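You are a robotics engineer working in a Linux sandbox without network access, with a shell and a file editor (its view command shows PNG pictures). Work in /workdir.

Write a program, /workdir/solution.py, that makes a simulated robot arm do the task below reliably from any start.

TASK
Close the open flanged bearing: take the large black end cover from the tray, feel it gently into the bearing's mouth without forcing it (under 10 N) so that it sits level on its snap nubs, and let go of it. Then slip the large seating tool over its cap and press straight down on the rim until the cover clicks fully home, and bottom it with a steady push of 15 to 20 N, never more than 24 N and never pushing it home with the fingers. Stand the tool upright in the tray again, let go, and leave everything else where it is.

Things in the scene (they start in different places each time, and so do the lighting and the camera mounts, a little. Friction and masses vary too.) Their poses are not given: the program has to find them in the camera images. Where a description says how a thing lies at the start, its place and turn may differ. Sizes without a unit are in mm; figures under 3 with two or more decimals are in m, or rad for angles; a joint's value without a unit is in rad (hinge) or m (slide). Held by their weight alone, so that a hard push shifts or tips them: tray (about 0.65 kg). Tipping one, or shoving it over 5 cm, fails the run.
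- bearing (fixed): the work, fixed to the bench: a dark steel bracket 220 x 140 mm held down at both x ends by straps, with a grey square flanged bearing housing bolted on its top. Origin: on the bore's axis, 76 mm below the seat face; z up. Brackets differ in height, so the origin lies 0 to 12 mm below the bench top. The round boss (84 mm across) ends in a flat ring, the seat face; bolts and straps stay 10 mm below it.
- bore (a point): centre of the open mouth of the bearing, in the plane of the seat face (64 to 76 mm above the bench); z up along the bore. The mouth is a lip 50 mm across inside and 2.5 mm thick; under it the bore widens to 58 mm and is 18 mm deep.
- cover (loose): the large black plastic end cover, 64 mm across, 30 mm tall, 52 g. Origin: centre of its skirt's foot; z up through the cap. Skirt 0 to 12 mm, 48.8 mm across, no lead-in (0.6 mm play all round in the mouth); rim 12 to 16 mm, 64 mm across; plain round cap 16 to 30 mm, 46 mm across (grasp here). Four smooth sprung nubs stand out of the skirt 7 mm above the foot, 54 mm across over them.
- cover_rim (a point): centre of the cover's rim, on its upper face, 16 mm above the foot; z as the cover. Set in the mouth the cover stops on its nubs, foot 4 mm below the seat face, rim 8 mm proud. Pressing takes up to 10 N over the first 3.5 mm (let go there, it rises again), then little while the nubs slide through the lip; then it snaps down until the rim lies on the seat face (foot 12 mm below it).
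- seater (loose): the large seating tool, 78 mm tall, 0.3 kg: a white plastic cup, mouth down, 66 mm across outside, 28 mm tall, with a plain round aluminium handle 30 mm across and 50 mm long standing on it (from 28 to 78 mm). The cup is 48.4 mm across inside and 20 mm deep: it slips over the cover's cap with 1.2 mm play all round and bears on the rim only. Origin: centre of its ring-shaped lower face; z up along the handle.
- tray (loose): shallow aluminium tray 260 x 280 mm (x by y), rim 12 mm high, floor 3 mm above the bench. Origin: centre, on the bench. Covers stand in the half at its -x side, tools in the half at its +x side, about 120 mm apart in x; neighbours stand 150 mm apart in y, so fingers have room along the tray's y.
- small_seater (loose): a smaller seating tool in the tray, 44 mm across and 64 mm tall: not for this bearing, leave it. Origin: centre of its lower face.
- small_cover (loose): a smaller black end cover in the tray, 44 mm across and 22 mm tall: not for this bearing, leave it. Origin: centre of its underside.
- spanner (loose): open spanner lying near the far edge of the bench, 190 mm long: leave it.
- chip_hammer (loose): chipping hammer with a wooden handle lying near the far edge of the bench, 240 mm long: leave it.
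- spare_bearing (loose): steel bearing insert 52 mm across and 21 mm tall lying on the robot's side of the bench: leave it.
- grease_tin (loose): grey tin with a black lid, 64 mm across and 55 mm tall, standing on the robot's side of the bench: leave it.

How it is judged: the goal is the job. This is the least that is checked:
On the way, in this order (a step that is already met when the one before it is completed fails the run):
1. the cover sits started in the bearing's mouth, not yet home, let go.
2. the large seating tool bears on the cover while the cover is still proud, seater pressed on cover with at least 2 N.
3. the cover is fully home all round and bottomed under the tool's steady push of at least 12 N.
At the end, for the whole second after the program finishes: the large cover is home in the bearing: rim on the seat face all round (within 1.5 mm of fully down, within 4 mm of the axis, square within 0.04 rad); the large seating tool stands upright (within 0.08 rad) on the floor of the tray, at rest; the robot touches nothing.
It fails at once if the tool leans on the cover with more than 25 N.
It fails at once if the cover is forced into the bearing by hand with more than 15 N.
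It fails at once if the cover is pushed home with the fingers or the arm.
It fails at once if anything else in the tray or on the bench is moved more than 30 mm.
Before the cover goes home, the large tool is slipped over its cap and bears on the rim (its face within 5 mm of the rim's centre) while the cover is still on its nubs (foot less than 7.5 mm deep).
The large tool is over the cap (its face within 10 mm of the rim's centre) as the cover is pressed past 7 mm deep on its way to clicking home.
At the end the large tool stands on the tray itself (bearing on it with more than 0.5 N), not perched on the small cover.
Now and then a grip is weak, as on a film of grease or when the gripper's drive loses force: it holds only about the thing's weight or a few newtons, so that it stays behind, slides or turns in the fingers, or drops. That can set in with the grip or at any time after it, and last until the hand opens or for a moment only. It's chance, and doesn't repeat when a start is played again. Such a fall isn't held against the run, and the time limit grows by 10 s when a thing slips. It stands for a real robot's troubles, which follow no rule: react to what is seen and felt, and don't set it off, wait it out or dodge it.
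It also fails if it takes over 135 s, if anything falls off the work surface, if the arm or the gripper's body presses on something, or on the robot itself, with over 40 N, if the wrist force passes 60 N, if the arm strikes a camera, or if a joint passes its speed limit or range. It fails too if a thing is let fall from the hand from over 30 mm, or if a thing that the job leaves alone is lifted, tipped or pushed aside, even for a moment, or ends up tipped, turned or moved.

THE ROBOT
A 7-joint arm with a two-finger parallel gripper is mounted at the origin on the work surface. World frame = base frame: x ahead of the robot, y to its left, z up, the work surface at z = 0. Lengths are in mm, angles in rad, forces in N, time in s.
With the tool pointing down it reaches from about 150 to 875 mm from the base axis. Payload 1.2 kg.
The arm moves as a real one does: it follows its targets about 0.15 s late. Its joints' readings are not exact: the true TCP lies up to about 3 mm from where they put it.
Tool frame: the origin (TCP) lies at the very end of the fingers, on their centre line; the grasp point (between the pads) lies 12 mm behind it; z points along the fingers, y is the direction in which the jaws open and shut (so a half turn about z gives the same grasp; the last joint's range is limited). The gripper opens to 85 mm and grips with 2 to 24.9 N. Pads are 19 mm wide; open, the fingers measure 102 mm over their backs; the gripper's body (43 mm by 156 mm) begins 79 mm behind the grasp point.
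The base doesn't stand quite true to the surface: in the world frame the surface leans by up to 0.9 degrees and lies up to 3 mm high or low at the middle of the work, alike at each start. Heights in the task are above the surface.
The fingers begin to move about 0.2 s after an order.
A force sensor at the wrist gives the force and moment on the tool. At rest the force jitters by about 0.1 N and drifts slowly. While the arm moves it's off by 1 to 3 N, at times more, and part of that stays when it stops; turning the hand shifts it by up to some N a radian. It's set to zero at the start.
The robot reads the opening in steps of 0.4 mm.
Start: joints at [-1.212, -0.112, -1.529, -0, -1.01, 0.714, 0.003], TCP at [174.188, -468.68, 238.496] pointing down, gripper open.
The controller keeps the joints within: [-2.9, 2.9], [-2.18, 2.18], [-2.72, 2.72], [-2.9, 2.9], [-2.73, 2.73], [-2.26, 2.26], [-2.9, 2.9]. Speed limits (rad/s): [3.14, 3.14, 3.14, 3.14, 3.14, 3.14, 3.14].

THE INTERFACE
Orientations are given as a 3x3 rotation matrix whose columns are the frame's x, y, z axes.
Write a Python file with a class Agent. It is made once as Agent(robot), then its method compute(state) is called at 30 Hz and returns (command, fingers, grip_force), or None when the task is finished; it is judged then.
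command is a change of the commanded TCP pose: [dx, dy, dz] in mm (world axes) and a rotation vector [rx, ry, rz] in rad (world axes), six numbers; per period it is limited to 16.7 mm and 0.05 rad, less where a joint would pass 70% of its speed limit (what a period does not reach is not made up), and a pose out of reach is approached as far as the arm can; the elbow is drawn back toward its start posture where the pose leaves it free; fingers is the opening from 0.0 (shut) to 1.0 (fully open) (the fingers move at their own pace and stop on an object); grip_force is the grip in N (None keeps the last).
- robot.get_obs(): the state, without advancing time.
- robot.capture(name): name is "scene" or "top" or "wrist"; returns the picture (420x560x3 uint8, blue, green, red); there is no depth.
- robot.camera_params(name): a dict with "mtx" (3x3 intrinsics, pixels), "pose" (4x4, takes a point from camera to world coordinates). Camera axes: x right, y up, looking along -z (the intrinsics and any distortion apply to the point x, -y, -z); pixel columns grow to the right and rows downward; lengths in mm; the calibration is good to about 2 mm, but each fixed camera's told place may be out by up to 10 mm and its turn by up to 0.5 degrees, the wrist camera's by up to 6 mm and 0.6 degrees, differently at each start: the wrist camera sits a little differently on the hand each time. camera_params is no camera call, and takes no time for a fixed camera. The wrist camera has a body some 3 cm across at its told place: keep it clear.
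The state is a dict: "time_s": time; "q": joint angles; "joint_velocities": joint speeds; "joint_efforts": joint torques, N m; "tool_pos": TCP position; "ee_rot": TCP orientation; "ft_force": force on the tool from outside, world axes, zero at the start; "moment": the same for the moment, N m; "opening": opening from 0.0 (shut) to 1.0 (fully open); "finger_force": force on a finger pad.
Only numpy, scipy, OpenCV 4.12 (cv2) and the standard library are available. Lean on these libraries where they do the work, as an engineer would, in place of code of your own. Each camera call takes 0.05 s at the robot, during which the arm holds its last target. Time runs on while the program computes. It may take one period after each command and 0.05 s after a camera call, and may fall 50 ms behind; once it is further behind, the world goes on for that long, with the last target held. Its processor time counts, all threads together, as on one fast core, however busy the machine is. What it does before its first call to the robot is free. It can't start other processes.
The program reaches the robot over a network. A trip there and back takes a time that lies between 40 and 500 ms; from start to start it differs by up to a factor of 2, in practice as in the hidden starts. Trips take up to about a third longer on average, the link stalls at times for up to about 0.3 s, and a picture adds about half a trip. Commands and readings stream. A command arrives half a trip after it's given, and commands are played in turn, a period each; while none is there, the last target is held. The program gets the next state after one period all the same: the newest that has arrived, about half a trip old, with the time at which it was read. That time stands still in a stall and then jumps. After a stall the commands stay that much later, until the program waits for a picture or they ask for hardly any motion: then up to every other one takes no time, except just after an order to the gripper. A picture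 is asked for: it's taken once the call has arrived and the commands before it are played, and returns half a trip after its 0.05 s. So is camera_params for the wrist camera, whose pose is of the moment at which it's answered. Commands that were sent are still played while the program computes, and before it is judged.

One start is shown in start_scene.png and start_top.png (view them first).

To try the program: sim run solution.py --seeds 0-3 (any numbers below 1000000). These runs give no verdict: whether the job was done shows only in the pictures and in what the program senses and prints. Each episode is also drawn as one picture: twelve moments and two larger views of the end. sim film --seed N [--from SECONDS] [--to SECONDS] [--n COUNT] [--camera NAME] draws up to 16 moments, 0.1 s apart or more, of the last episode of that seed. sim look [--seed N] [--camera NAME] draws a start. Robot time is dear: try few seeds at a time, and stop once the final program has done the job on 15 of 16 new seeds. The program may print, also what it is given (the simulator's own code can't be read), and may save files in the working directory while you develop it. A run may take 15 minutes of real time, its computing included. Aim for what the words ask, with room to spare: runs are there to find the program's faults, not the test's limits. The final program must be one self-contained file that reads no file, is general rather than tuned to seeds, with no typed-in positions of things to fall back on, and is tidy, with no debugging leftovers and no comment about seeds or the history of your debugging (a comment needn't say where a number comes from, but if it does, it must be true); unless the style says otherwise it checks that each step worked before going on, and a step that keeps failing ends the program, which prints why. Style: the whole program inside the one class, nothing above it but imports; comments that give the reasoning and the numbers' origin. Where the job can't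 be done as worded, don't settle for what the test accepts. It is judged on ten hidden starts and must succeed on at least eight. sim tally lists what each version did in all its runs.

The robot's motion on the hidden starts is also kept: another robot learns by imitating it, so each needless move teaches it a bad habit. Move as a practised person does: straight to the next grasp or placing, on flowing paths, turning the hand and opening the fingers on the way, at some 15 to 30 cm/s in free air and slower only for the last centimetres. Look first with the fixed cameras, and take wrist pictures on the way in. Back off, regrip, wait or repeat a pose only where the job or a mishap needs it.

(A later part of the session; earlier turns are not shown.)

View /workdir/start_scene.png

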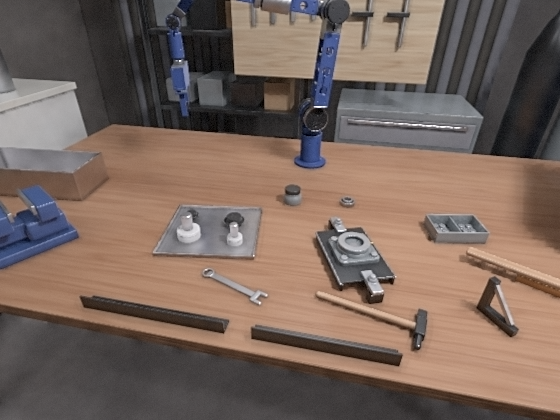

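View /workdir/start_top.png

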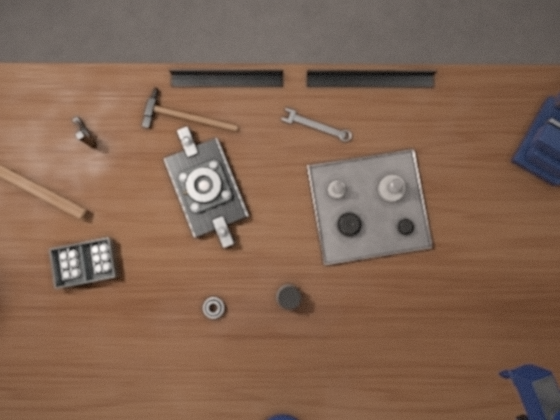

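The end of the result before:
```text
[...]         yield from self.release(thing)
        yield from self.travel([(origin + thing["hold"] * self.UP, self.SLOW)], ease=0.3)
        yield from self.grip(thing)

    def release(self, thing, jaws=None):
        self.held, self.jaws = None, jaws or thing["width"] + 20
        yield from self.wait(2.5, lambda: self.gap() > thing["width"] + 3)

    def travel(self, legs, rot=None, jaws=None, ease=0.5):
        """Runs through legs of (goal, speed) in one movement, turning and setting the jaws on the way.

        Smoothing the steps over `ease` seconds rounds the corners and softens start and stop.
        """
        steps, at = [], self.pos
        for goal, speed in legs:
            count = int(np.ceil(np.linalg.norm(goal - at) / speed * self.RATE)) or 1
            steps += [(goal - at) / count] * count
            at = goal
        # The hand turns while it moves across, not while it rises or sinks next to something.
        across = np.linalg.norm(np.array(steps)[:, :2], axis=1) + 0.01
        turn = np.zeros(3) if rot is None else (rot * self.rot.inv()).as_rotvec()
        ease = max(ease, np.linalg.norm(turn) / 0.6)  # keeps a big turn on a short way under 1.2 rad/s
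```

```bash
cd /workdir && wc -l solution.py && sed -n 1,430p solution.py
```

```bash
cd /workdir && sed -n '431,$p' solution.py
```

```text
749 solution.py
import cv2
import numpy as np
from scipy.ndimage import map_coordinates
from scipy.optimize import least_squares
from scipy.spatial.transform import Rotation


class Agent:
    """Starts the end cover in the bearing by hand, presses it home with the seating tool, returns the tool.

    The top camera finds things to some 2 cm. The wrist camera, calibrated on the fingers at each start,
    finds them to about 1 mm by fitting their circular edges; the last millimetre is done by feel.
    The job is a generator that moves the commanded pose (pos, rot) and yields once a period.
    Lengths are in mm, angles in rad, forces in N. Numbers not explained are sizes from the task.
    """

    class Mishap(Exception):
        """A step went wrong and can be tried again."""

    class GiveUp(Exception):
        """The job can't be finished."""

    RATE = 30
    STROKE = 85.0
    GRIP = 24.9  # the most there is: friction alone has to pass the push on to the tool
    UP = np.array([0.0, 0.0, 1.0])
    # Commands add up from the controller's first target, the robot's stated start pose (its yaw
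    # follows from the first and last joint). The readings begin a few mm off it and then settle on it.
    START, START_YAW = (174.188, -468.68, 238.496), np.pi - 1.212 - 0.003
    FAST, BRISK, SLOW = 270.0, 180.0, 40.0  # mm/s: across, up and down, near contact
    PUSH = 17.0  # with up to 1 N of overshoot, the middle of the 15 to 20 N asked for
    # Tilt of the cover as it goes in. It puts the leading edge of the foot 1.6 mm low, as a lead-in, yet
    # the trailing edge is in the mouth before the leading nub touches (24.4 * DIP + 27 * DIP < 4 mm).
    DIP = 0.065

    # hold:   height of the fingertips above the thing's origin (3 mm clear of the rim, 8 mm of the cup).
    # solids: (radius, from z, to z), for what hides what.
    # rings:  edges as (radius, z, sign, half). Sign 1 is brighter outside, -1 darker, 0 either; the half
    #         is that near to or far from the camera. They are the task's sizes less the chamfers and
    #         facets measured in wrist pictures, which also show two dark lines round the tool's handle.
    # close:  further edges that show well only in the fingers: the cap's foot and top, the cup's lower
    #         edge and the handle's top.
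    # faint:  contrast (a pixel's change in log brightness) below which an edge counts for little. Black on
    #         grey is bold, so shadows can be played down; white on aluminium is not.
    # sure:   the least quality of fit (see fit) for the thing to count as seen.
    COVER = dict(name="cover", width=46, height=30, hold=19, faint=0.08, sure=0.45,
                 solids=[(32, 12, 16), (23, 16, 30)],
                 rings=[(32, 15.3, 1, "far"), (31.65, 12.7, 1, "near")],
                 close=[(23, 16, 1, "near"), (22.7, 30, -1, "near")])
    TOOL = dict(name="tool", width=30, height=78, hold=36, faint=0.012, sure=0.4,
                solids=[(33, 0, 28), (15, 28, 78)],
                rings=[(32.45, 28, 0, "far"), (32.55, 28, -1, "near"), (15.4, 32, 1, "near"),
                       (14.4, 32, -1, "near"), (15.5, 72, 1, "near"), (14.6, 72, -1, "near")],
                close=[(33, 0.5, 0, "near"), (13.65, 78, 0, "all")])
    SEAT = dict(faint=0.03, sure=0.4, solids=[], rings=[(25.05, 0, 1, "all"), (41.7, 0, -1, "all")])
    # Outline of the +y finger as the wrist camera sees it, in the tool frame with y counted from the
    # pad's face: pad, inner side, outer side. Triangulated from pictures at several openings.
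    FINGER = [[(-8.35, 0.1, -1.0), (8.66, -0.1, -1.7), (8.68, 0.0, -28.8)],
              [(8.57, 3.46, -39.6), (8.83, 6.76, -52.5), (8.91, 4.97, -67.9)],
              [(-10.95, 25.9, -75.5), (-9.05, 11.8, -73.5), (-9.19, 13.74, -49.7), (-9.09, 8.12, -28.6),
               (-8.95, 8.15, -0.06), (-9.67, 2.82, -1.58)]]

    def __init__(self, robot):
        self.robot = robot
        self.state = robot.get_obs()
        self.pos, self.rot = np.array(self.START), self.pointing_down(self.START_YAW)
        self.step = np.zeros(3)  # the last period's move
        self.jaws = self.STROKE
        self.held, self.hang = None, 0.0  # what is in the fingers, and how far below them its origin is
        self.sagging = 0  # periods for which the pads have pressed with under half the grip
        self.may_set_back = False  # the hand is still above the place its load came from
        self.gave_way = False  # the grip failed under the push
        self.astray = False  # the thing wanted next is not where it was last seen
        self.aligned = False  # the top camera's findings have been corrected by the wrist camera
        self.tool_stand = None  # where the tool was first taken from
        self.forces, self.zero = [], np.zeros(3)  # the last few force readings, and their offset
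        self.trips = []  # measured round trips of the link
        # Set by the survey: each thing's origin by name, the tray's pose, the wrist camera's intrinsics
        # and pose on the hand, and the hand's way of approach and orientation at the bearing.
        self.place = self.tray = self.tray_yaw = self.lens = self.mount = self.onward = self.bearing_rot = None
        self.job = self.run()

    def compute(self, state):
        self.state = state
        self.forces = self.forces[-3:] + [state["ft_force"]]
        self.sagging = self.sagging + 1 if self.held and state["finger_force"] < self.GRIP / 2 else 0
        pos, rot = self.pos.copy(), self.rot
        try:
            next(self.job)
        except StopIteration:
            return None
        except self.GiveUp as why:
            self.report(f"stopped: {why}")
            return None
        self.step = self.pos - pos
        return np.r_[self.step, (self.rot * rot.inv()).as_rotvec()], self.jaws / self.STROKE, self.GRIP

    def report(self, text):
        print(f"{self.state['time_s']:5.1f} s  {text}")

    # ---------------------------------------------------------------------------------- the job

    def run(self):
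        self.survey()
        for thing, step in ((self.COVER, self.start_cover), (self.TOOL, self.press_home),
                            (self.TOOL, self.put_tool_back)):
            for _ in range(5):
                try:
                    if self.held is None:
                        yield from self.pick(thing)
                    yield from step()
                    break
                except self.Mishap as why:
                    self.report(f"mishap: {why}")
            else:
                raise self.GiveUp(f"{step.__name__} went wrong five times")

    def pick(self, thing):
        name, yaw = thing["name"], self.tray_yaw
        if self.astray:
            yield from self.look_around(thing)
            # It may lie against something now: close the jaws across the line to its nearest neighbour.
            lines = [(spot - self.place[name])[:2] for spot in self.place.values()]
            lines = [line for line in lines if 40 < np.linalg.norm(line) < 130]
            if lines:
                x, y = min(lines, key=np.linalg.norm)
                yaw = (np.arctan2(y, x) + np.pi / 2) % np.pi - np.pi / 2
        guess = self.place[name]
        yield from self.hover(guess, max(guess[2] + thing["height"] + 45, 110), yaw, thing["width"] + 20)
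        view = yield from self.look()
        # White on aluminium is faint from the top camera, so the tool is sought all over the tray. Its
        # facets make its size a poor gauge of height, but the cover has shown where the floor is.
        on_tray = thing is self.TOOL and self.tool_stand is None and not self.astray
        spots = self.tray_spots(2) if on_tray else self.grid(guess, 36, 2)
        found, quality = self.find(view, thing, spots, rise=0.6 if on_tray else 10)
        self.astray = quality < thing["sure"]
        if self.astray:
            raise self.Mishap(f"the {name} is not where it was expected")
        if not self.aligned:  # most of the top camera's error is the same for all it has found
            self.place = {other: spot + found - guess for other, spot in self.place.items()}
            self.tray, self.aligned = self.tray + found - guess, True
        self.place[name] = found
        grasp = found + thing["hold"] * self.UP
        yield from self.travel([(found + (thing["height"] + 22) * self.UP, self.BRISK),
                                (grasp + 6 * self.UP, 150), (grasp, self.SLOW)])
        yield from self.grip(thing)
        if thing is self.TOOL and self.tool_stand is None:
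            self.tool_stand = found

    def look_around(self, thing):
        """Finds a thing that has got away, from high enough to clear the tool standing on the bearing."""
        name, seat = thing["name"], self.place["bearing"]
        yield from self.hover(self.place[name], 220, self.tray_yaw, self.STROKE)
        view = yield from self.look()
        levels = [self.grid(np.r_[self.place[name][:2], self.tray[2]], 170, 2)]
        if np.linalg.norm((self.place[name] - seat)[:2]) < 200:  # on the bracket, the seat or the cover
            levels += [self.grid(seat + height * self.UP, 64, 2) for height in range(-48, 29, 12)]
        self.place[name], quality = max((self.find(view, thing, spots) for spots in levels),
                                        key=lambda result: result[1])
        if quality < thing["sure"]:
            raise self.GiveUp(f"the {name} is nowhere to be seen standing upright")

    def start_cover(self):
        # Carried with its foot 12 mm above the tools' handles; the seat face is lower than they are.
        yield from self.carry_to_bearing(self.tray[2] + 78 + 12 + self.COVER["hold"], 12, self.DIP)
        view = yield from self.look(exact=True)
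        offset, turn = self.in_hand(view, self.COVER)
        hiding = self.fingers() + self.solids(self.COVER, self.carried(offset))
        spots = self.grid(self.place["bearing"], 18, 1.5, range(-12, 13, 4))
        seat, _, quality = self.locate(view, self.SEAT, self.search(view, self.SEAT, spots, hiding)[0], hiding)
        if quality < self.SEAT["sure"]:
            raise self.Mishap("the bearing's mouth was not made out")
        self.place["bearing"] = seat
        yield from self.ease_in(seat, offset, self.bearing_rot * turn.inv())
        yield from self.release(self.COVER, 76)  # wide enough to show the rim on both sides

        # Cover and seat in one picture tell how it sits, whatever the arm's readings are worth.
        view = yield from self.look()
        boss, _, _ = self.locate(view, self.SEAT, seat, self.fingers() + self.solids(self.COVER, seat), rise=0.1)
        cover, quality = max((self.find(view, self.COVER, self.grid(boss - depth * self.UP, 10, 1), lean=0.01)
                              for depth in (4, 2, 0)), key=lambda result: result[1])
        self.place["cover"], self.astray = cover, quality < self.COVER["sure"]
        off_axis, depth = np.linalg.norm((cover - boss)[:2]), boss[2] - cover[2]
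        if self.astray or off_axis > 2 or depth < 1.4:  # 4 mm can look like 2; perched on the lip it is 0
            raise self.Mishap(f"the cover does not sit on its nubs ({off_axis:.1f} mm off, {depth:.1f} mm deep)")
        if depth > 8:
            raise self.GiveUp("the cover has gone home without the tool")
        # The joints' play lay on opposite sides in the two pictures, so their mean is the best aim.
        self.place["bearing"] = (seat + boss) / 2
        self.place["cover"] = self.place["bearing"] - 4 * self.UP
        self.report(f"cover on its nubs, {depth:.1f} mm deep, {off_axis:.1f} mm off the axis")

    def ease_in(self, seat, offset, level):
        """Hooks the dipped edge of the foot into the mouth, slides on until the rest drops in, levels it.

        The play in the arm's joints alone is more than the mouth's 0.6 mm, so the cover comes down 2.2 mm
        short of the axis and is slid up to 1.5 mm past it; the dipped edge centres it sideways.
        """
        dip = self.DIP * np.cross(self.UP, self.onward)
        rot = Rotation.from_rotvec(dip) * level
        foot = -2.2 * self.onward + 3 * self.UP  # from the middle of the mouth
        ready = seat + foot - rot.apply(offset)
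        hanging = self.state["ft_force"][2]
        yield from self.travel([(ready + 8 * self.UP, 60), (ready, 25)], rot)
        yield from self.zero_force()
        self.zero[2] = min(self.zero[2], hanging + 0.7)  # more than drift: it is touching already
        levelled = 0.0
        for _ in range(7 * self.RATE):
            felt = self.carried(offset) - seat
            if felt[2] < -1.8 or levelled:  # in all round: level it and give way to the side force
                levelled += 1.5 / self.RATE
                foot[:2] += 0.15 * (felt + 0.5 * self.force() - foot)[:2]
            elif foot[2] < 0.8:
                room = 1.5 - foot @ self.onward
                foot += min(self.creep(self.onward, foot - felt, 1.7, 1.5), room) * self.onward
            # The nubs stop it at 4 mm but give way soon after, so it is never sent deeper than 3.2 mm.
            foot[2] = max(foot[2] - self.creep(-self.UP, foot - felt, 1.8, 3.5), -3.2)
            self.rot = Rotation.from_rotvec(max(0.0, 1 - levelled) * dip) * level
            self.pos = seat + foot - self.rot.apply(offset)
            yield from self.tick()
            if levelled >= 1:
                return
        raise self.Mishap("the cover did not go into the mouth")

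    def press_home(self):
        seat, cover = self.place["bearing"], self.place["cover"]
        cap = cover + 30 * self.UP
        # High enough to clear the cap even if the tool has slid to the end of its handle.
        yield from self.carry_to_bearing(cap[2] + 76, 8)
        offset, turn = self.in_hand(self.wrist_view(), self.TOOL)
        rot = self.bearing_rot * turn.inv()
        on_cap = cap - rot.apply(offset)
        yield from self.travel([(on_cap + 16 * self.UP, 90), (on_cap + 2.5 * self.UP, 30)], rot)
        yield from self.zero_force()
        # The nubs give way at some 6 N, so the cup must not lean on the top of the cap.
        if (yield from self.feel_down(on_cap[2] - 2.5, 1.8)):
            self.hang = self.state["tool_pos"][2] - cap[2]  # the touch has measured it
            yield from self.travel([(self.pos + 5 * self.UP, self.SLOW)], ease=0.2)
            view = yield from self.look(exact=True)
            hiding = self.fingers() + self.solids(self.TOOL, self.carried(offset))
            boss, _, quality = self.locate(view, self.SEAT, seat, hiding, rise=0.1)
            if quality > self.SEAT["sure"]:
                self.place["bearing"], self.place["cover"] = boss, boss - 4 * self.UP
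            raise self.Mishap("the tool met the top of the cap")
        while self.pos[2] > on_cap[2] - 14:  # down the cap to the rim
            self.pos[2] -= 12 / self.RATE
            yield from self.tick()
        if self.sagging >= 3:
            self.report("the grip is too weak to press with: gripping anew")
            yield from self.regrip(self.TOOL, cover + 16 * self.UP)
        self.may_set_back = False
        clicked = yield from self.push()

        # The picture is taken under the steady push. The tool's face is 4 mm above the seat face when
        # the cover is home and 12 mm when it is not; the picture also shows any slip in the fingers.
        hang = self.hang
        face = self.place["tool"] = self.carried(self.in_hand(self.wrist_view(), self.TOOL)[0])
        push, proud = self.force()[2], face[2] - seat[2] - 4
        self.gave_way = self.sagging >= 3 or hang - self.hang > 3.5
        if proud > 4 or (proud < -3 and not clicked):
            raise self.Mishap(f"the tool stopped {proud:+.1f} mm from where the cover is home")
        self.report(f"cover home ({'click' if clicked else 'no click'} felt, {proud:+.1f} mm), "
                    f"bottomed with {push:.1f} N")

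    def push(self):
        """Presses through the click and on until the push has been steady for a second. True if it clicked."""
        # The arm is the spring: measured at 2 N/mm at 680 mm from the base and about 3 N/mm at 490 mm.
        # The force is raised by at most 8 N/s, and the last of it over about two lags, slowly enough for the
        # late readings to cause little overshoot.
        stiffness = 2.0 * (680 / np.hypot(*self.pos[:2])) ** 1.4
        steady, peak, clicked = 0, 0.0, False
        for _ in range(20 * self.RATE):
            force = self.force()
            peak = max(peak, force[2])
            clicked |= peak > 3 and force[2] < peak / 2
            steady = steady + 1 if -1.5 < force[2] - self.PUSH < 2.5 else 0
            if steady > self.RATE:
                return clicked
            rise = np.clip((self.PUSH - force[2]) / (1.9 * self.lag()), -8, 8)
            self.pos += np.r_[0.15 * force[:2], -rise / stiffness] / self.RATE  # yields sideways too
            yield from self.tick()
        raise self.Mishap("the push did not become steady")

    def put_tool_back(self):
        if self.gave_way:  # lifted like that, the tool would stay behind or drop
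            self.report("the grip gave way under the push: gripping anew")
            while self.force()[2] > 7:  # what is left of the push goes while this is being read
                self.pos[2] += 10 / self.RATE
                yield from self.tick()
            yield from self.regrip(self.TOOL, self.place["tool"])
        self.may_set_back = True
        stand, rot = self.tool_stand, self.pointing_down(self.tray_yaw + np.pi)
        # Slowly off the cap, and straight up by more than the handle's length before turning aside.
        height = self.place["bearing"][2] + 4 + 78 + 25
        yield from self.travel([(self.pos + 20 * self.UP, self.SLOW), (np.r_[self.pos[:2], height], self.BRISK),
                                (np.r_[stand[:2], height], self.FAST), (stand + 85 * self.UP, self.BRISK)], rot)
        offset, turn = self.in_hand(self.wrist_view(), self.TOOL)
        rot = rot * turn.inv()
        down = stand - rot.apply(offset)
        yield from self.travel([(down + 12 * self.UP, 120), (down + 4 * self.UP, self.SLOW)], rot)
        yield from self.zero_force()
        if not (yield from self.feel_down(down[2] - 8, 2.5)):
            raise self.Mishap("the tool did not meet the tray's floor")
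        yield from self.release(self.TOOL)
        yield from self.travel([(stand + 115 * self.UP, self.BRISK)])
        self.place["tool"], quality = self.find((yield from self.look()), self.TOOL, self.grid(stand, 10, 2), rise=1)
        self.astray = quality < self.TOOL["sure"]
        if self.astray:
            raise self.Mishap("the tool does not stand where it was put")
        self.report("tool stands in the tray")

    # ---------------------------------------------------------------------------------- hand and arm

    @staticmethod
    def pointing_down(yaw):
        return Rotation.from_euler("xz", [np.pi, yaw])

    def gap(self):
        return self.state["opening"] * self.STROKE

    def lag(self):
        """Seconds from a command until its effect is read: a trip and the arm's own 0.15 s."""
        return np.median(self.trips) + 0.15

    def force(self):
        return np.mean(self.forces[-2:], axis=0) - self.zero

    def carried(self, offset):
        """Where the readings put a point given in the tool frame."""
        return self.state["tool_pos"] + self.state["ee_rot"] @ offset

    def tick(self):
        """Lets a period pass, and watches over what is in the fingers."""
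        yield
        if self.held is None:
            return
        name, here = self.held["name"], self.state["tool_pos"]
        if self.gap() < self.held["width"] - 8:
            self.held = None
            self.astray = np.linalg.norm((here - self.place[name])[:2]) > 20  # else it merely stayed behind
            if self.astray:
                self.place[name] = np.r_[here[:2], self.tray[2]]
            yield from self.brake()
            raise self.Mishap(f"the {name} slipped out of the fingers")
        # With a failing grip the nearest safe place is best: where it came from while the hand is still
        # above that, otherwise where it is going.
        self.may_set_back &= np.linalg.norm((self.pos - self.place[name])[:2]) < 15
        if self.may_set_back and self.sagging >= 3:
            self.may_set_back = False
            yield from self.brake()
            yield from self.set_back(self.held)
            raise self.Mishap(f"the grip on the {name} was weak, so it was set back")

    def brake(self):
        """Ends the present movement within 0.25 s, and any sinking at once."""
        step = np.r_[self.step[:2], max(self.step[2], 0)]
        for share in np.linspace(0.9, 0, 7):
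            self.pos = self.pos + share * step
            yield

    def set_back(self, thing):
        """Stands the held thing where it came from and grips it anew, or lets go if it lands too high."""
        origin = self.place[thing["name"]]
        low = origin[2] + thing["hold"] + 4
        # It may have slid as far as its top, so from there down the way is felt.
        top = min(self.pos[2], origin[2] + thing["height"])
        yield from self.travel([(np.r_[origin[:2], top], self.BRISK)], ease=0.3)
        if top > low:
            yield from self.zero_force()
            if (yield from self.feel_down(low, 4.0)):
                yield from self.release(thing)
                return
        yield from self.regrip(thing, origin)

    def wait(self, seconds, until=lambda: False):
        for _ in range(round(seconds * self.RATE)):
            if until():
                return
            yield from self.tick()

    def arrived(self, within):
        return np.linalg.norm(self.state["tool_pos"] - self.pos) < within

    def grip(self, thing):
        self.jaws = 0.0

        def excess():
            return self.gap() - thing["width"]

        yield from self.wait(2.5, lambda: excess() < -4 or (excess() < 2.5 and self.state["finger_force"] > 1))
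        if abs(excess()) > 2.5:
            yield from self.release(thing)
            raise self.Mishap(f"the fingers missed the {thing['name']}")
        self.held, self.hang = thing, thing["hold"]
        self.may_set_back, self.gave_way = True, False

    def regrip(self, thing, origin):
        """Opens on a thing that stands at `origin` and takes it at the proper height."""
        yield from self.release(thing)
        yield from self.travel([(origin + thing["hold"] * self.UP, self.SLOW)], ease=0.3)
        yield from self.grip(thing)

    def release(self, thing, jaws=None):
        self.held, self.jaws = None, jaws or thing["width"] + 20
        yield from self.wait(2.5, lambda: self.gap() > thing["width"] + 3)

    def travel(self, legs, rot=None, jaws=None, ease=0.5):
        """Runs through legs of (goal, speed) in one movement, turning and setting the jaws on the way.

        Smoothing the steps over `ease` seconds rounds the corners and softens start and stop.
        """
        steps, at = [], self.pos
        for goal, speed in legs:
            count = int(np.ceil(np.linalg.norm(goal - at) / speed * self.RATE)) or 1
            steps += [(goal - at) / count] * count
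            at = goal
        # The hand turns while it moves across, not while it rises or sinks next to something.
        across = np.linalg.norm(np.array(steps)[:, :2], axis=1) + 0.01
        turn = np.zeros(3) if rot is None else (rot * self.rot.inv()).as_rotvec()
        ease = max(ease, np.linalg.norm(turn) / 0.6)  # keeps a big turn on a short way under 1.2 rad/s
        window = np.hanning(int(ease * self.RATE) + 2)[1:-1]
        steps = np.c_[steps, np.outer(across / across.sum(), turn)]
        steps = np.array([np.convolve(column, window / window.sum()) for column in steps.T]).T
        for i, step in enumerate(steps):
            if jaws is not None and i == 2 * len(steps) // 3:
                self.jaws = jaws
            self.pos, self.rot = self.pos + step[:3], Rotation.from_rotvec(step[3:]) * self.rot
            yield from self.tick()

    def hover(self, spot, height, yaw, jaws):
```

```text
        """Takes the empty hand above a spot, first rising clear: at the bearing, well above the cover's cap."""
        seat = self.place["bearing"]
        clear = max(seat[2] + 70, height) if np.linalg.norm((self.pos - seat)[:2]) < 80 else height
        rise = [(np.r_[self.pos[:2], clear], self.BRISK)] if self.pos[2] < clear - 10 else []
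        yield from self.travel(rise + [(np.r_[spot[:2], height], self.FAST)], self.pointing_down(yaw + np.pi), jaws)

    def carry_to_bearing(self, height, short, dip=0.0):
        """Stops `short` of the bearing, so that the base joint goes on the same way after the picture."""
        rot = Rotation.from_rotvec(dip * np.cross(self.UP, self.onward)) * self.bearing_rot
        over = np.r_[(self.place["bearing"] - short * self.onward)[:2], height]
        # A slow first 5 mm: joints that reverse stick for a moment, which at speed drags the load aside.
        yield from self.travel([(self.pos + 5 * self.UP, 25), (np.r_[self.pos[:2], height], self.BRISK),
                                (over, self.FAST)], rot, ease=0.6)

    def zero_force(self):
        """The sensor's offset changes with every move and turn, so it is taken just before a contact."""
        yield from self.wait(2.0, lambda: self.arrived(1.5))
        self.zero = np.median(self.forces, axis=0)

    def creep(self, direction, ahead, lead, force):
        """This period's advance when feeling along `direction`, the target being `ahead` of the reading.

        The target stays within `lead` of the last reading, and less as the resistance grows: level with
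        it at `force`. That bounds the force of an unforeseen contact however late the readings come.
        """
        allowed = lead * np.clip(1.2 * (1 + self.force() @ direction / force), -1, 1)
        pace = lead / self.lag() / self.RATE
        return np.clip(allowed - ahead @ direction, -pace, pace)

    def feel_down(self, lowest, lead):
        """Sinks until something is met (True) or the TCP is below `lowest` (False)."""
        heights = []
        while self.state["tool_pos"][2] > lowest:
            heights.append(self.state["tool_pos"][2])
            stuck = len(heights) > 2 * self.RATE and heights[-2 * self.RATE] - heights[-1] < 0.3
            if stuck or self.force()[2] > 1.4:  # the sensor wanders by up to 0.7 N at this pace
                return True
            self.pos[2] -= self.creep(-self.UP, self.pos - self.state["tool_pos"], lead, 3.5)
            yield from self.tick()
        return False

    # ---------------------------------------------------------------------------------- looking

    def capture(self, name):
        """Takes a picture. It costs 0.05 s and one and a half trips, which measures the link."""
        before = self.robot.get_obs()["time_s"]
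        picture = self.robot.capture(name)
        self.state = self.robot.get_obs()
        self.trips.append(max(0.04, (self.state["time_s"] - before - 0.05) / 1.5))
        return picture

    def hand_pose(self):
        return self.pose(self.state["ee_rot"], self.state["tool_pos"])

    @staticmethod
    def pose(matrix, position):
        return np.r_[np.c_[matrix, position], [[0, 0, 0, 1]]]

    def wrist_view(self):
        picture = self.capture("wrist")
        return self.make_view(picture.mean(axis=2), self.lens, self.hand_pose() @ self.mount)

    def look(self, exact=False):
        """A wrist view of things outside the hand. Its pose is read a little late, so the arm must stop."""
        yield from self.wait(0.35)
        if exact:
            yield from self.wait(1.5, lambda: self.arrived(1.0))
        return self.wrist_view()

    def survey(self):
        self.read_overhead(self.capture("top"), self.robot.camera_params("top"))
        camera = self.robot.camera_params("wrist")
        picture = self.capture("wrist")
        self.lens = camera["mtx"]
        self.mount = self.calibrate_mount(picture, np.linalg.inv(self.hand_pose()) @ camera["pose"])
        # At the bearing the jaws lie along the way the base joint swings when coming from the tray:
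        # the cover is dipped and slid that way, in which the pads hold it rigidly.
        seat = self.place["bearing"]
        around = np.cross(self.UP, seat) / np.hypot(*seat[:2])
        self.onward = around * np.sign(around @ (seat - self.tray))
        self.bearing_rot = self.pointing_down(np.pi + np.arctan2(seat[1], seat[0]))

    def read_overhead(self, picture, camera):
        """Finds tray and bracket as grey rectangles on the wood, then the round things on them."""
        view = self.make_view(picture.mean(axis=2), camera["mtx"], camera["pose"], blur=0.7)
        step = 10  # a map of the bench within the arm's reach
        bench = np.dstack(np.broadcast_arrays(*np.meshgrid(range(150, 876, step), range(-600, 601, step)), 15.0))
        colour = cv2.remap(cv2.GaussianBlur(np.float32(picture), (0, 0), 1.5),
                           np.float32(self.project(view, bench)), None, cv2.INTER_LINEAR)
        # Colour and brightness count against the wood's (the median), which takes out the lighting.
        light = colour.mean(axis=2)
        warmth = (colour[..., 2] - colour[..., 0]) / (light + 10)
        grey = np.clip(2 - warmth / (0.3 * np.median(warmth)), 0, 1)
        bright = np.clip(4 * light / np.median(light) - 2.4, 0, 1)
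        tray_score, cell, self.tray_yaw = self.find_rectangle(grey * bright, (260, 280), step)
        self.tray = np.r_[bench[cell][:2], 3]  # the middle of its floor
        _, cell, _ = self.find_rectangle(grey * ~self.in_tray(bench, -10), (220, 140), step)
        seat, seat_score = self.search(view, self.SEAT, self.grid(np.r_[bench[cell][:2], 70], 30, 1.5))
        self.place, scores = dict(bearing=seat), dict(tray=tray_score, bearing=seat_score)
        # Boldest first; each one found is ruled out as a place for the next. At 2.5 mm a pixel the
        # things are plain rings.
        spots = self.tray_spots(3)
        for name, thing, rings in (
                ("cover", self.COVER, [(32, 14, 1, "all")]),
                ("small cover", dict(self.COVER, solids=[]), [(22, 10, 1, "all")]),
                ("tool", self.TOOL, [(33, 28, 0, "all"), (33, 0, 0, "near"), (15, 78, 0, "all")])):
            self.place[name], scores[name] = self.search(view, dict(thing, rings=rings), spots)
            spots = spots[np.linalg.norm(spots - self.place[name], axis=1) > 50]
        for name in ("tray", "bearing", "cover"):
            if scores[name] < 0.45:  # true finds score 0.7 to 1
                raise self.GiveUp(f"the top camera does not show the {name}")

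    @staticmethod
    def find_rectangle(mask, size, step):
        """Score, cell and turn of the rectangle that is fullest of the mask with an empty 20 mm border."""
        x, y = np.meshgrid(*[np.arange(-220, 221, step)] * 2)
        results = []
        for turn in np.radians(np.arange(-44, 45, 4)):
            c, s = np.cos(turn), np.sin(turn)
            beyond = np.maximum(np.abs(c * x + s * y) - size[0] / 2, np.abs(c * y - s * x) - size[1] / 2)
            inside = np.clip(0.5 - beyond / step, 0, 1)
            border = np.clip(0.5 - (beyond - 20) / step, 0, 1) - inside
            kernel = np.float32(inside / inside.sum() - border / border.sum())
            score = cv2.filter2D(np.float32(mask), -1, kernel, borderType=cv2.BORDER_CONSTANT)
            results.append((score.max(), np.unravel_index(score.argmax(), score.shape), turn))
        return max(results)

    def calibrate_mount(self, picture, told):
        """The wrist camera's true pose on the hand: the one from which the fingers look as they do."""
        view = self.make_view(picture[..., 2], self.lens, told, blur=2.0)  # blue on wood is plainest in red
        ends = np.array([pair for line in self.FINGER for pair in zip(line, line[1:])]) + [0, self.gap() / 2, 0]
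        ends = np.r_[ends[:, ::-1], ends * [1, -1, 1]]  # both fingers, each run with its dark side inward
        run = ends[:, 1] - ends[:, 0]
        points = (ends[:, :1] + np.linspace(0.2, 0.8, 7)[:, None] * run[:, None]).reshape(-1, 3)
        tangents = np.repeat(run / np.linalg.norm(run, axis=1, keepdims=True), 7, axis=0)
        signs = np.ones(len(points))
        shifts = self.grid(np.zeros(3), 9, 1, range(-8, 9, 2))  # the told place is out by up to 6 mm
        shift = shifts[self.match(view, points, tangents, signs, shifts, 0.02).argmax()]

        def model(x):
            return Rotation.from_rotvec(x[3:]).apply(points) + shift + x[:3], tangents

        x, quality = self.fit(view, model, signs, np.array([10, 10, 10, 0.02, 0.02, 0.02]))
        if quality < 0.5:
            raise self.GiveUp("the wrist camera does not show the fingers")
        return np.linalg.inv(self.pose(Rotation.from_rotvec(x[3:]).as_matrix(), shift + x[:3])) @ told

    def in_hand(self, view, thing):
        """The held thing's origin in the tool frame, and how it has turned about the pads' axis.

        The pads centre it along y, but it may have slid along them or swung between them. A picture gives
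        its height to only 2 mm, so it is taken to hang as it did unless a slip fits clearly better.
        """
        thing = dict(thing, rings=thing["rings"] + thing["close"])

        def match(turn, hangs):  # in a frame at the TCP in which a thing that has turned this far is upright
            hand = self.pose((self.pointing_down(0) * Rotation.from_euler("y", -turn)).as_matrix(), np.zeros(3))
            turned = dict(view, pose=hand @ self.mount)
            spots = np.array([(x, 0, -hang) for x in np.arange(-12, 12.1, 0.75) for hang in hangs])
            origin, score = self.search(turned, thing, spots, self.fingers(hand))
            return score, turn, hand, turned, origin

        def settle(matched, rise, lean):
            _, turn, hand, turned, origin = matched
            origin, tilt, quality = self.refine(turned, thing, origin, self.fingers(hand), (10, 0.1, rise, 0.001, lean))
            return quality, turn - tilt[1], hand[:3, :3].T @ origin

        best = settle(match(0.0, [self.hang]), 0.4, 0.005)
        hangs = np.arange(thing["solids"][-1][1] - 2, thing["height"] + 1, 1.0)
        slips = sorted((match(turn, hangs) for turn in np.arange(-5, 6) * 0.05), key=lambda matched: -matched[0])
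        slipped = max((settle(matched, 10, 0.02) for matched in slips[:3]), key=lambda result: result[0])
        quality, turn, origin = slipped if slipped[0] > best[0] + 0.12 else best
        if quality < 0.3:
            raise self.Mishap(f"the {thing['name']} was not made out in the fingers")
        self.hang = origin[2]
        # Less than 0.03 rad is within the error of the fit, and harmless.
        return origin, Rotation.from_euler("y", turn if abs(turn) > 0.03 else 0.0)

    def find(self, view, thing, spots, **doubts):
        """The origin and quality of the best fit among the four likeliest places in `spots`."""
        scores = self.match(view, *self.outline(view, thing, spots.mean(axis=0), (), 32), spots, thing["faint"])
        fits = []
        while len(fits) < 4 and scores.max() > -1:
            guess = spots[scores.argmax()]
            fits.append(self.locate(view, thing, guess, self.fingers(), **doubts))
            scores[np.linalg.norm(spots - guess, axis=1) < 30] = -1
        origin, _, quality = max(fits, key=lambda result: result[2])
        return origin, quality

    def locate(self, view, thing, guess, hiding, rise=10.0, lean=0.001):
        """Pins down a standing thing from a guess good to 4 mm; rise and lean are the doubts allowed."""
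        origin, _ = self.search(view, thing, self.grid(guess, 4, 1), hiding)
        return self.refine(view, thing, origin, hiding, (10, 10, rise, lean, lean))

    # ---------------------------------------------------------------------------------- edge fitting

    @staticmethod
    def make_view(grey, lens, pose, blur=1.2):
        """A picture with its camera. The slope of the logarithm is the same in bright and dim light."""
        grey = np.float32(grey)
        slope = np.dstack(np.gradient(cv2.GaussianBlur(np.log(grey + 20), (0, 0), blur))[::-1])
        return dict(grey=cv2.GaussianBlur(grey, (0, 0), 0.7), slope=slope, lens=lens, pose=pose)

    @staticmethod
    def project(view, points):
        local = (points - view["pose"][:3, 3]) @ view["pose"][:3, :3]
        return local[..., :2] / local[..., 2:] * [-1, 1] * np.diag(view["lens"])[:2] + view["lens"][:2, 2]

    def project_edges(self, view, points, tangents):
        """Pixels of edge points, and the outward normals there."""
        pixels = self.project(view, points)
        along = self.project(view, points + 0.1 * tangents) - pixels
        return pixels, along[:, ::-1] * [-1, 1] / np.linalg.norm(along, axis=1, keepdims=True)

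    @staticmethod
    def grid(centre, reach, step, heights=(0,)):
        span = np.arange(-reach, reach + step / 2, step)
        return centre + np.stack(np.meshgrid(span, span, heights), axis=-1).reshape(-1, 3)

    def in_tray(self, points, margin):
        local = (points - self.tray) @ Rotation.from_euler("z", self.tray_yaw).as_matrix()
        return (np.abs(local[..., :2]) < np.array([130, 140]) - margin).all(axis=-1)

    def tray_spots(self, step):
        spots = self.grid(self.tray, 170, step)
        return spots[self.in_tray(spots, 20)]

    def fingers(self, hand=None):
        """Upright cylinders (x, y, radius, from z, to z) that fill the tip and the shank of each finger."""
        hand = self.hand_pose() if hand is None else hand
        return [(*(hand @ [x, side * (self.gap() / 2 + out), -(low + high) / 2, 1])[:2], radius,
                 hand[2, 3] + low, hand[2, 3] + high)
                for side in (-1, 1) for x in (-5, 5) for out, radius, low, high in ((4.5, 4.5, 0, 30), (9, 6, 30, 90))]

    @staticmethod
    def solids(thing, origin):
        return [(*origin[:2], radius, origin[2] + low, origin[2] + high) for radius, low, high in thing["solids"]]

    def outline(self, view, thing, origin, hiding, count):
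        """Points (from the origin), tangents and signs of the thing's edges that no cylinder hides."""
        angle = np.linspace(0, 2 * np.pi, count, endpoint=False)
        out = np.c_[np.cos(angle), np.sin(angle), np.zeros(count)]
        parts = []
        for radius, z, sign, half in thing["rings"]:
            points, level = origin + radius * out + z * self.UP, origin[2] + z
            rays = view["pose"][:3, 3] - points
            near = (rays * out).sum(axis=1) > 0
            seen = dict(all=np.ones(count, bool), near=near, far=~near)[half]
            own = [solid for solid in self.solids(thing, origin) if solid[2] < radius - 2]
            for x, y, reach, low, high in own + list(hiding):
                if high > level + 1:
                    rise = np.linspace(max(low, level), high, 12)[:, None, None] - level
                    passing = (points + rays * rise / rays[:, 2:])[..., :2]
                    seen &= np.linalg.norm(passing - (x, y), axis=2).min(axis=0) > reach + 1
            parts.append(np.c_[points - origin, np.cross(self.UP, out), np.full(count, sign)][seen])
        parts = np.vstack(parts)
        return parts[:, :3], parts[:, 3:6], parts[:, 6]

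    def match(self, view, points, tangents, signs, shifts, faint):
        """For each shift of an outline, how well the picture's edges run along it (-1 to 1)."""
        normals = np.float32(self.project_edges(view, points + shifts.mean(axis=0), tangents)[1])
        to_image = view["lens"] * [1, -1, -1] @ view["pose"][:3, :3].T
        u, v, w = (np.float32(to_image @ shifts.T)[:, :, None]
                   + np.float32(to_image @ (points - view["pose"][:3, 3]).T)[:, None])
        slope = cv2.remap(view["slope"], u / w, v / w, cv2.INTER_LINEAR)
        across = slope[..., 0] * normals[:, 0] + slope[..., 1] * normals[:, 1]
        power = slope[..., 0] ** 2 + slope[..., 1] ** 2
        either = (2 * across ** 2 - power) / (power + faint ** 2)  # grain and brush marks average to 0
        return np.where(signs, np.float32(signs) * across / np.sqrt(power + faint ** 2), either).mean(axis=1)

    def search(self, view, thing, spots, hiding=()):
        """The spot where the thing matches best, and its score."""
        scores = self.match(view, *self.outline(view, thing, spots.mean(axis=0), hiding, 32), spots, thing["faint"])
        return spots[scores.argmax()], scores.max()

    def refine(self, view, thing, origin, hiding, spread):
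        """Fits origin and tilt (about x and y) to a fraction of a pixel; also returns the fit's quality."""
        points, tangents, signs = self.outline(view, thing, origin, hiding, 96)

        def model(x):
            return origin + x[:3] + points + np.cross([x[3], x[4], 0], points), tangents

        x, quality = self.fit(view, model, signs, np.array(spread))
        return origin + x[:3], x[3:], quality

    def fit(self, view, model, signs, spread):
        """Moves model(x) onto the nearest edges, x being held to about `spread`.

        Returns x and a quality: the share of the points that end on an edge, to about 0.7 pixel.
        """
        x = np.zeros(len(spread))
        for reach in (3, 2.5, 2, 1.5):
            pixels, normals = self.project_edges(view, *model(x))
            edges, weights = self.find_edges(view, pixels, normals, signs, reach)

            def misses(x):
                return ((self.project(view, model(x)[0]) - edges) * normals).sum(axis=1)

            def residuals(x):  # the arctangent keeps shadows and glints from pulling far
                return np.r_[np.arctan(2 * misses(x)) / 2 * weights, x / spread]

            x = least_squares(residuals, x, x_scale=spread, max_nfev=12, ftol=1e-4).x
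        return x, np.mean(np.exp(-(misses(x) / 0.7) ** 2) * (weights > 0))

    @staticmethod
    def find_edges(view, pixels, normals, signs, reach):
        """The steepest point within `reach` pixels along each normal, and a weight that is 0 for noise."""
        span = np.arange(-reach, reach + 0.01, 0.25)
        probes = pixels[:, None] + span[:, None] * normals[:, None]
        sideways = (normals[:, ::-1] * [-1, 1])[:, None]
        profile = np.mean([map_coordinates(view["grey"], (probes + k * sideways).T[::-1], order=1, cval=np.nan).T
                           for k in (-1, 0, 1)], axis=0)
        slope = np.nan_to_num(np.gradient(profile, 0.25, axis=1))
        slope = np.where(signs[:, None], signs[:, None] * slope, np.abs(slope))
        peak, rows = slope.argmax(axis=1), np.arange(len(pixels))
        inner = np.clip(peak, 1, len(span) - 2)
        a, b, c = slope[rows, inner - 1], slope[rows, inner], slope[rows, inner + 1]
        offset = span[inner] + 0.125 * np.clip((a - c) / (a - 2 * b + c - 1e-9), -1, 1)  # a parabola's top
        return pixels + offset[:, None] * normals, np.clip((b - 1.5) / 5, 0, 1) * (peak == inner)
```

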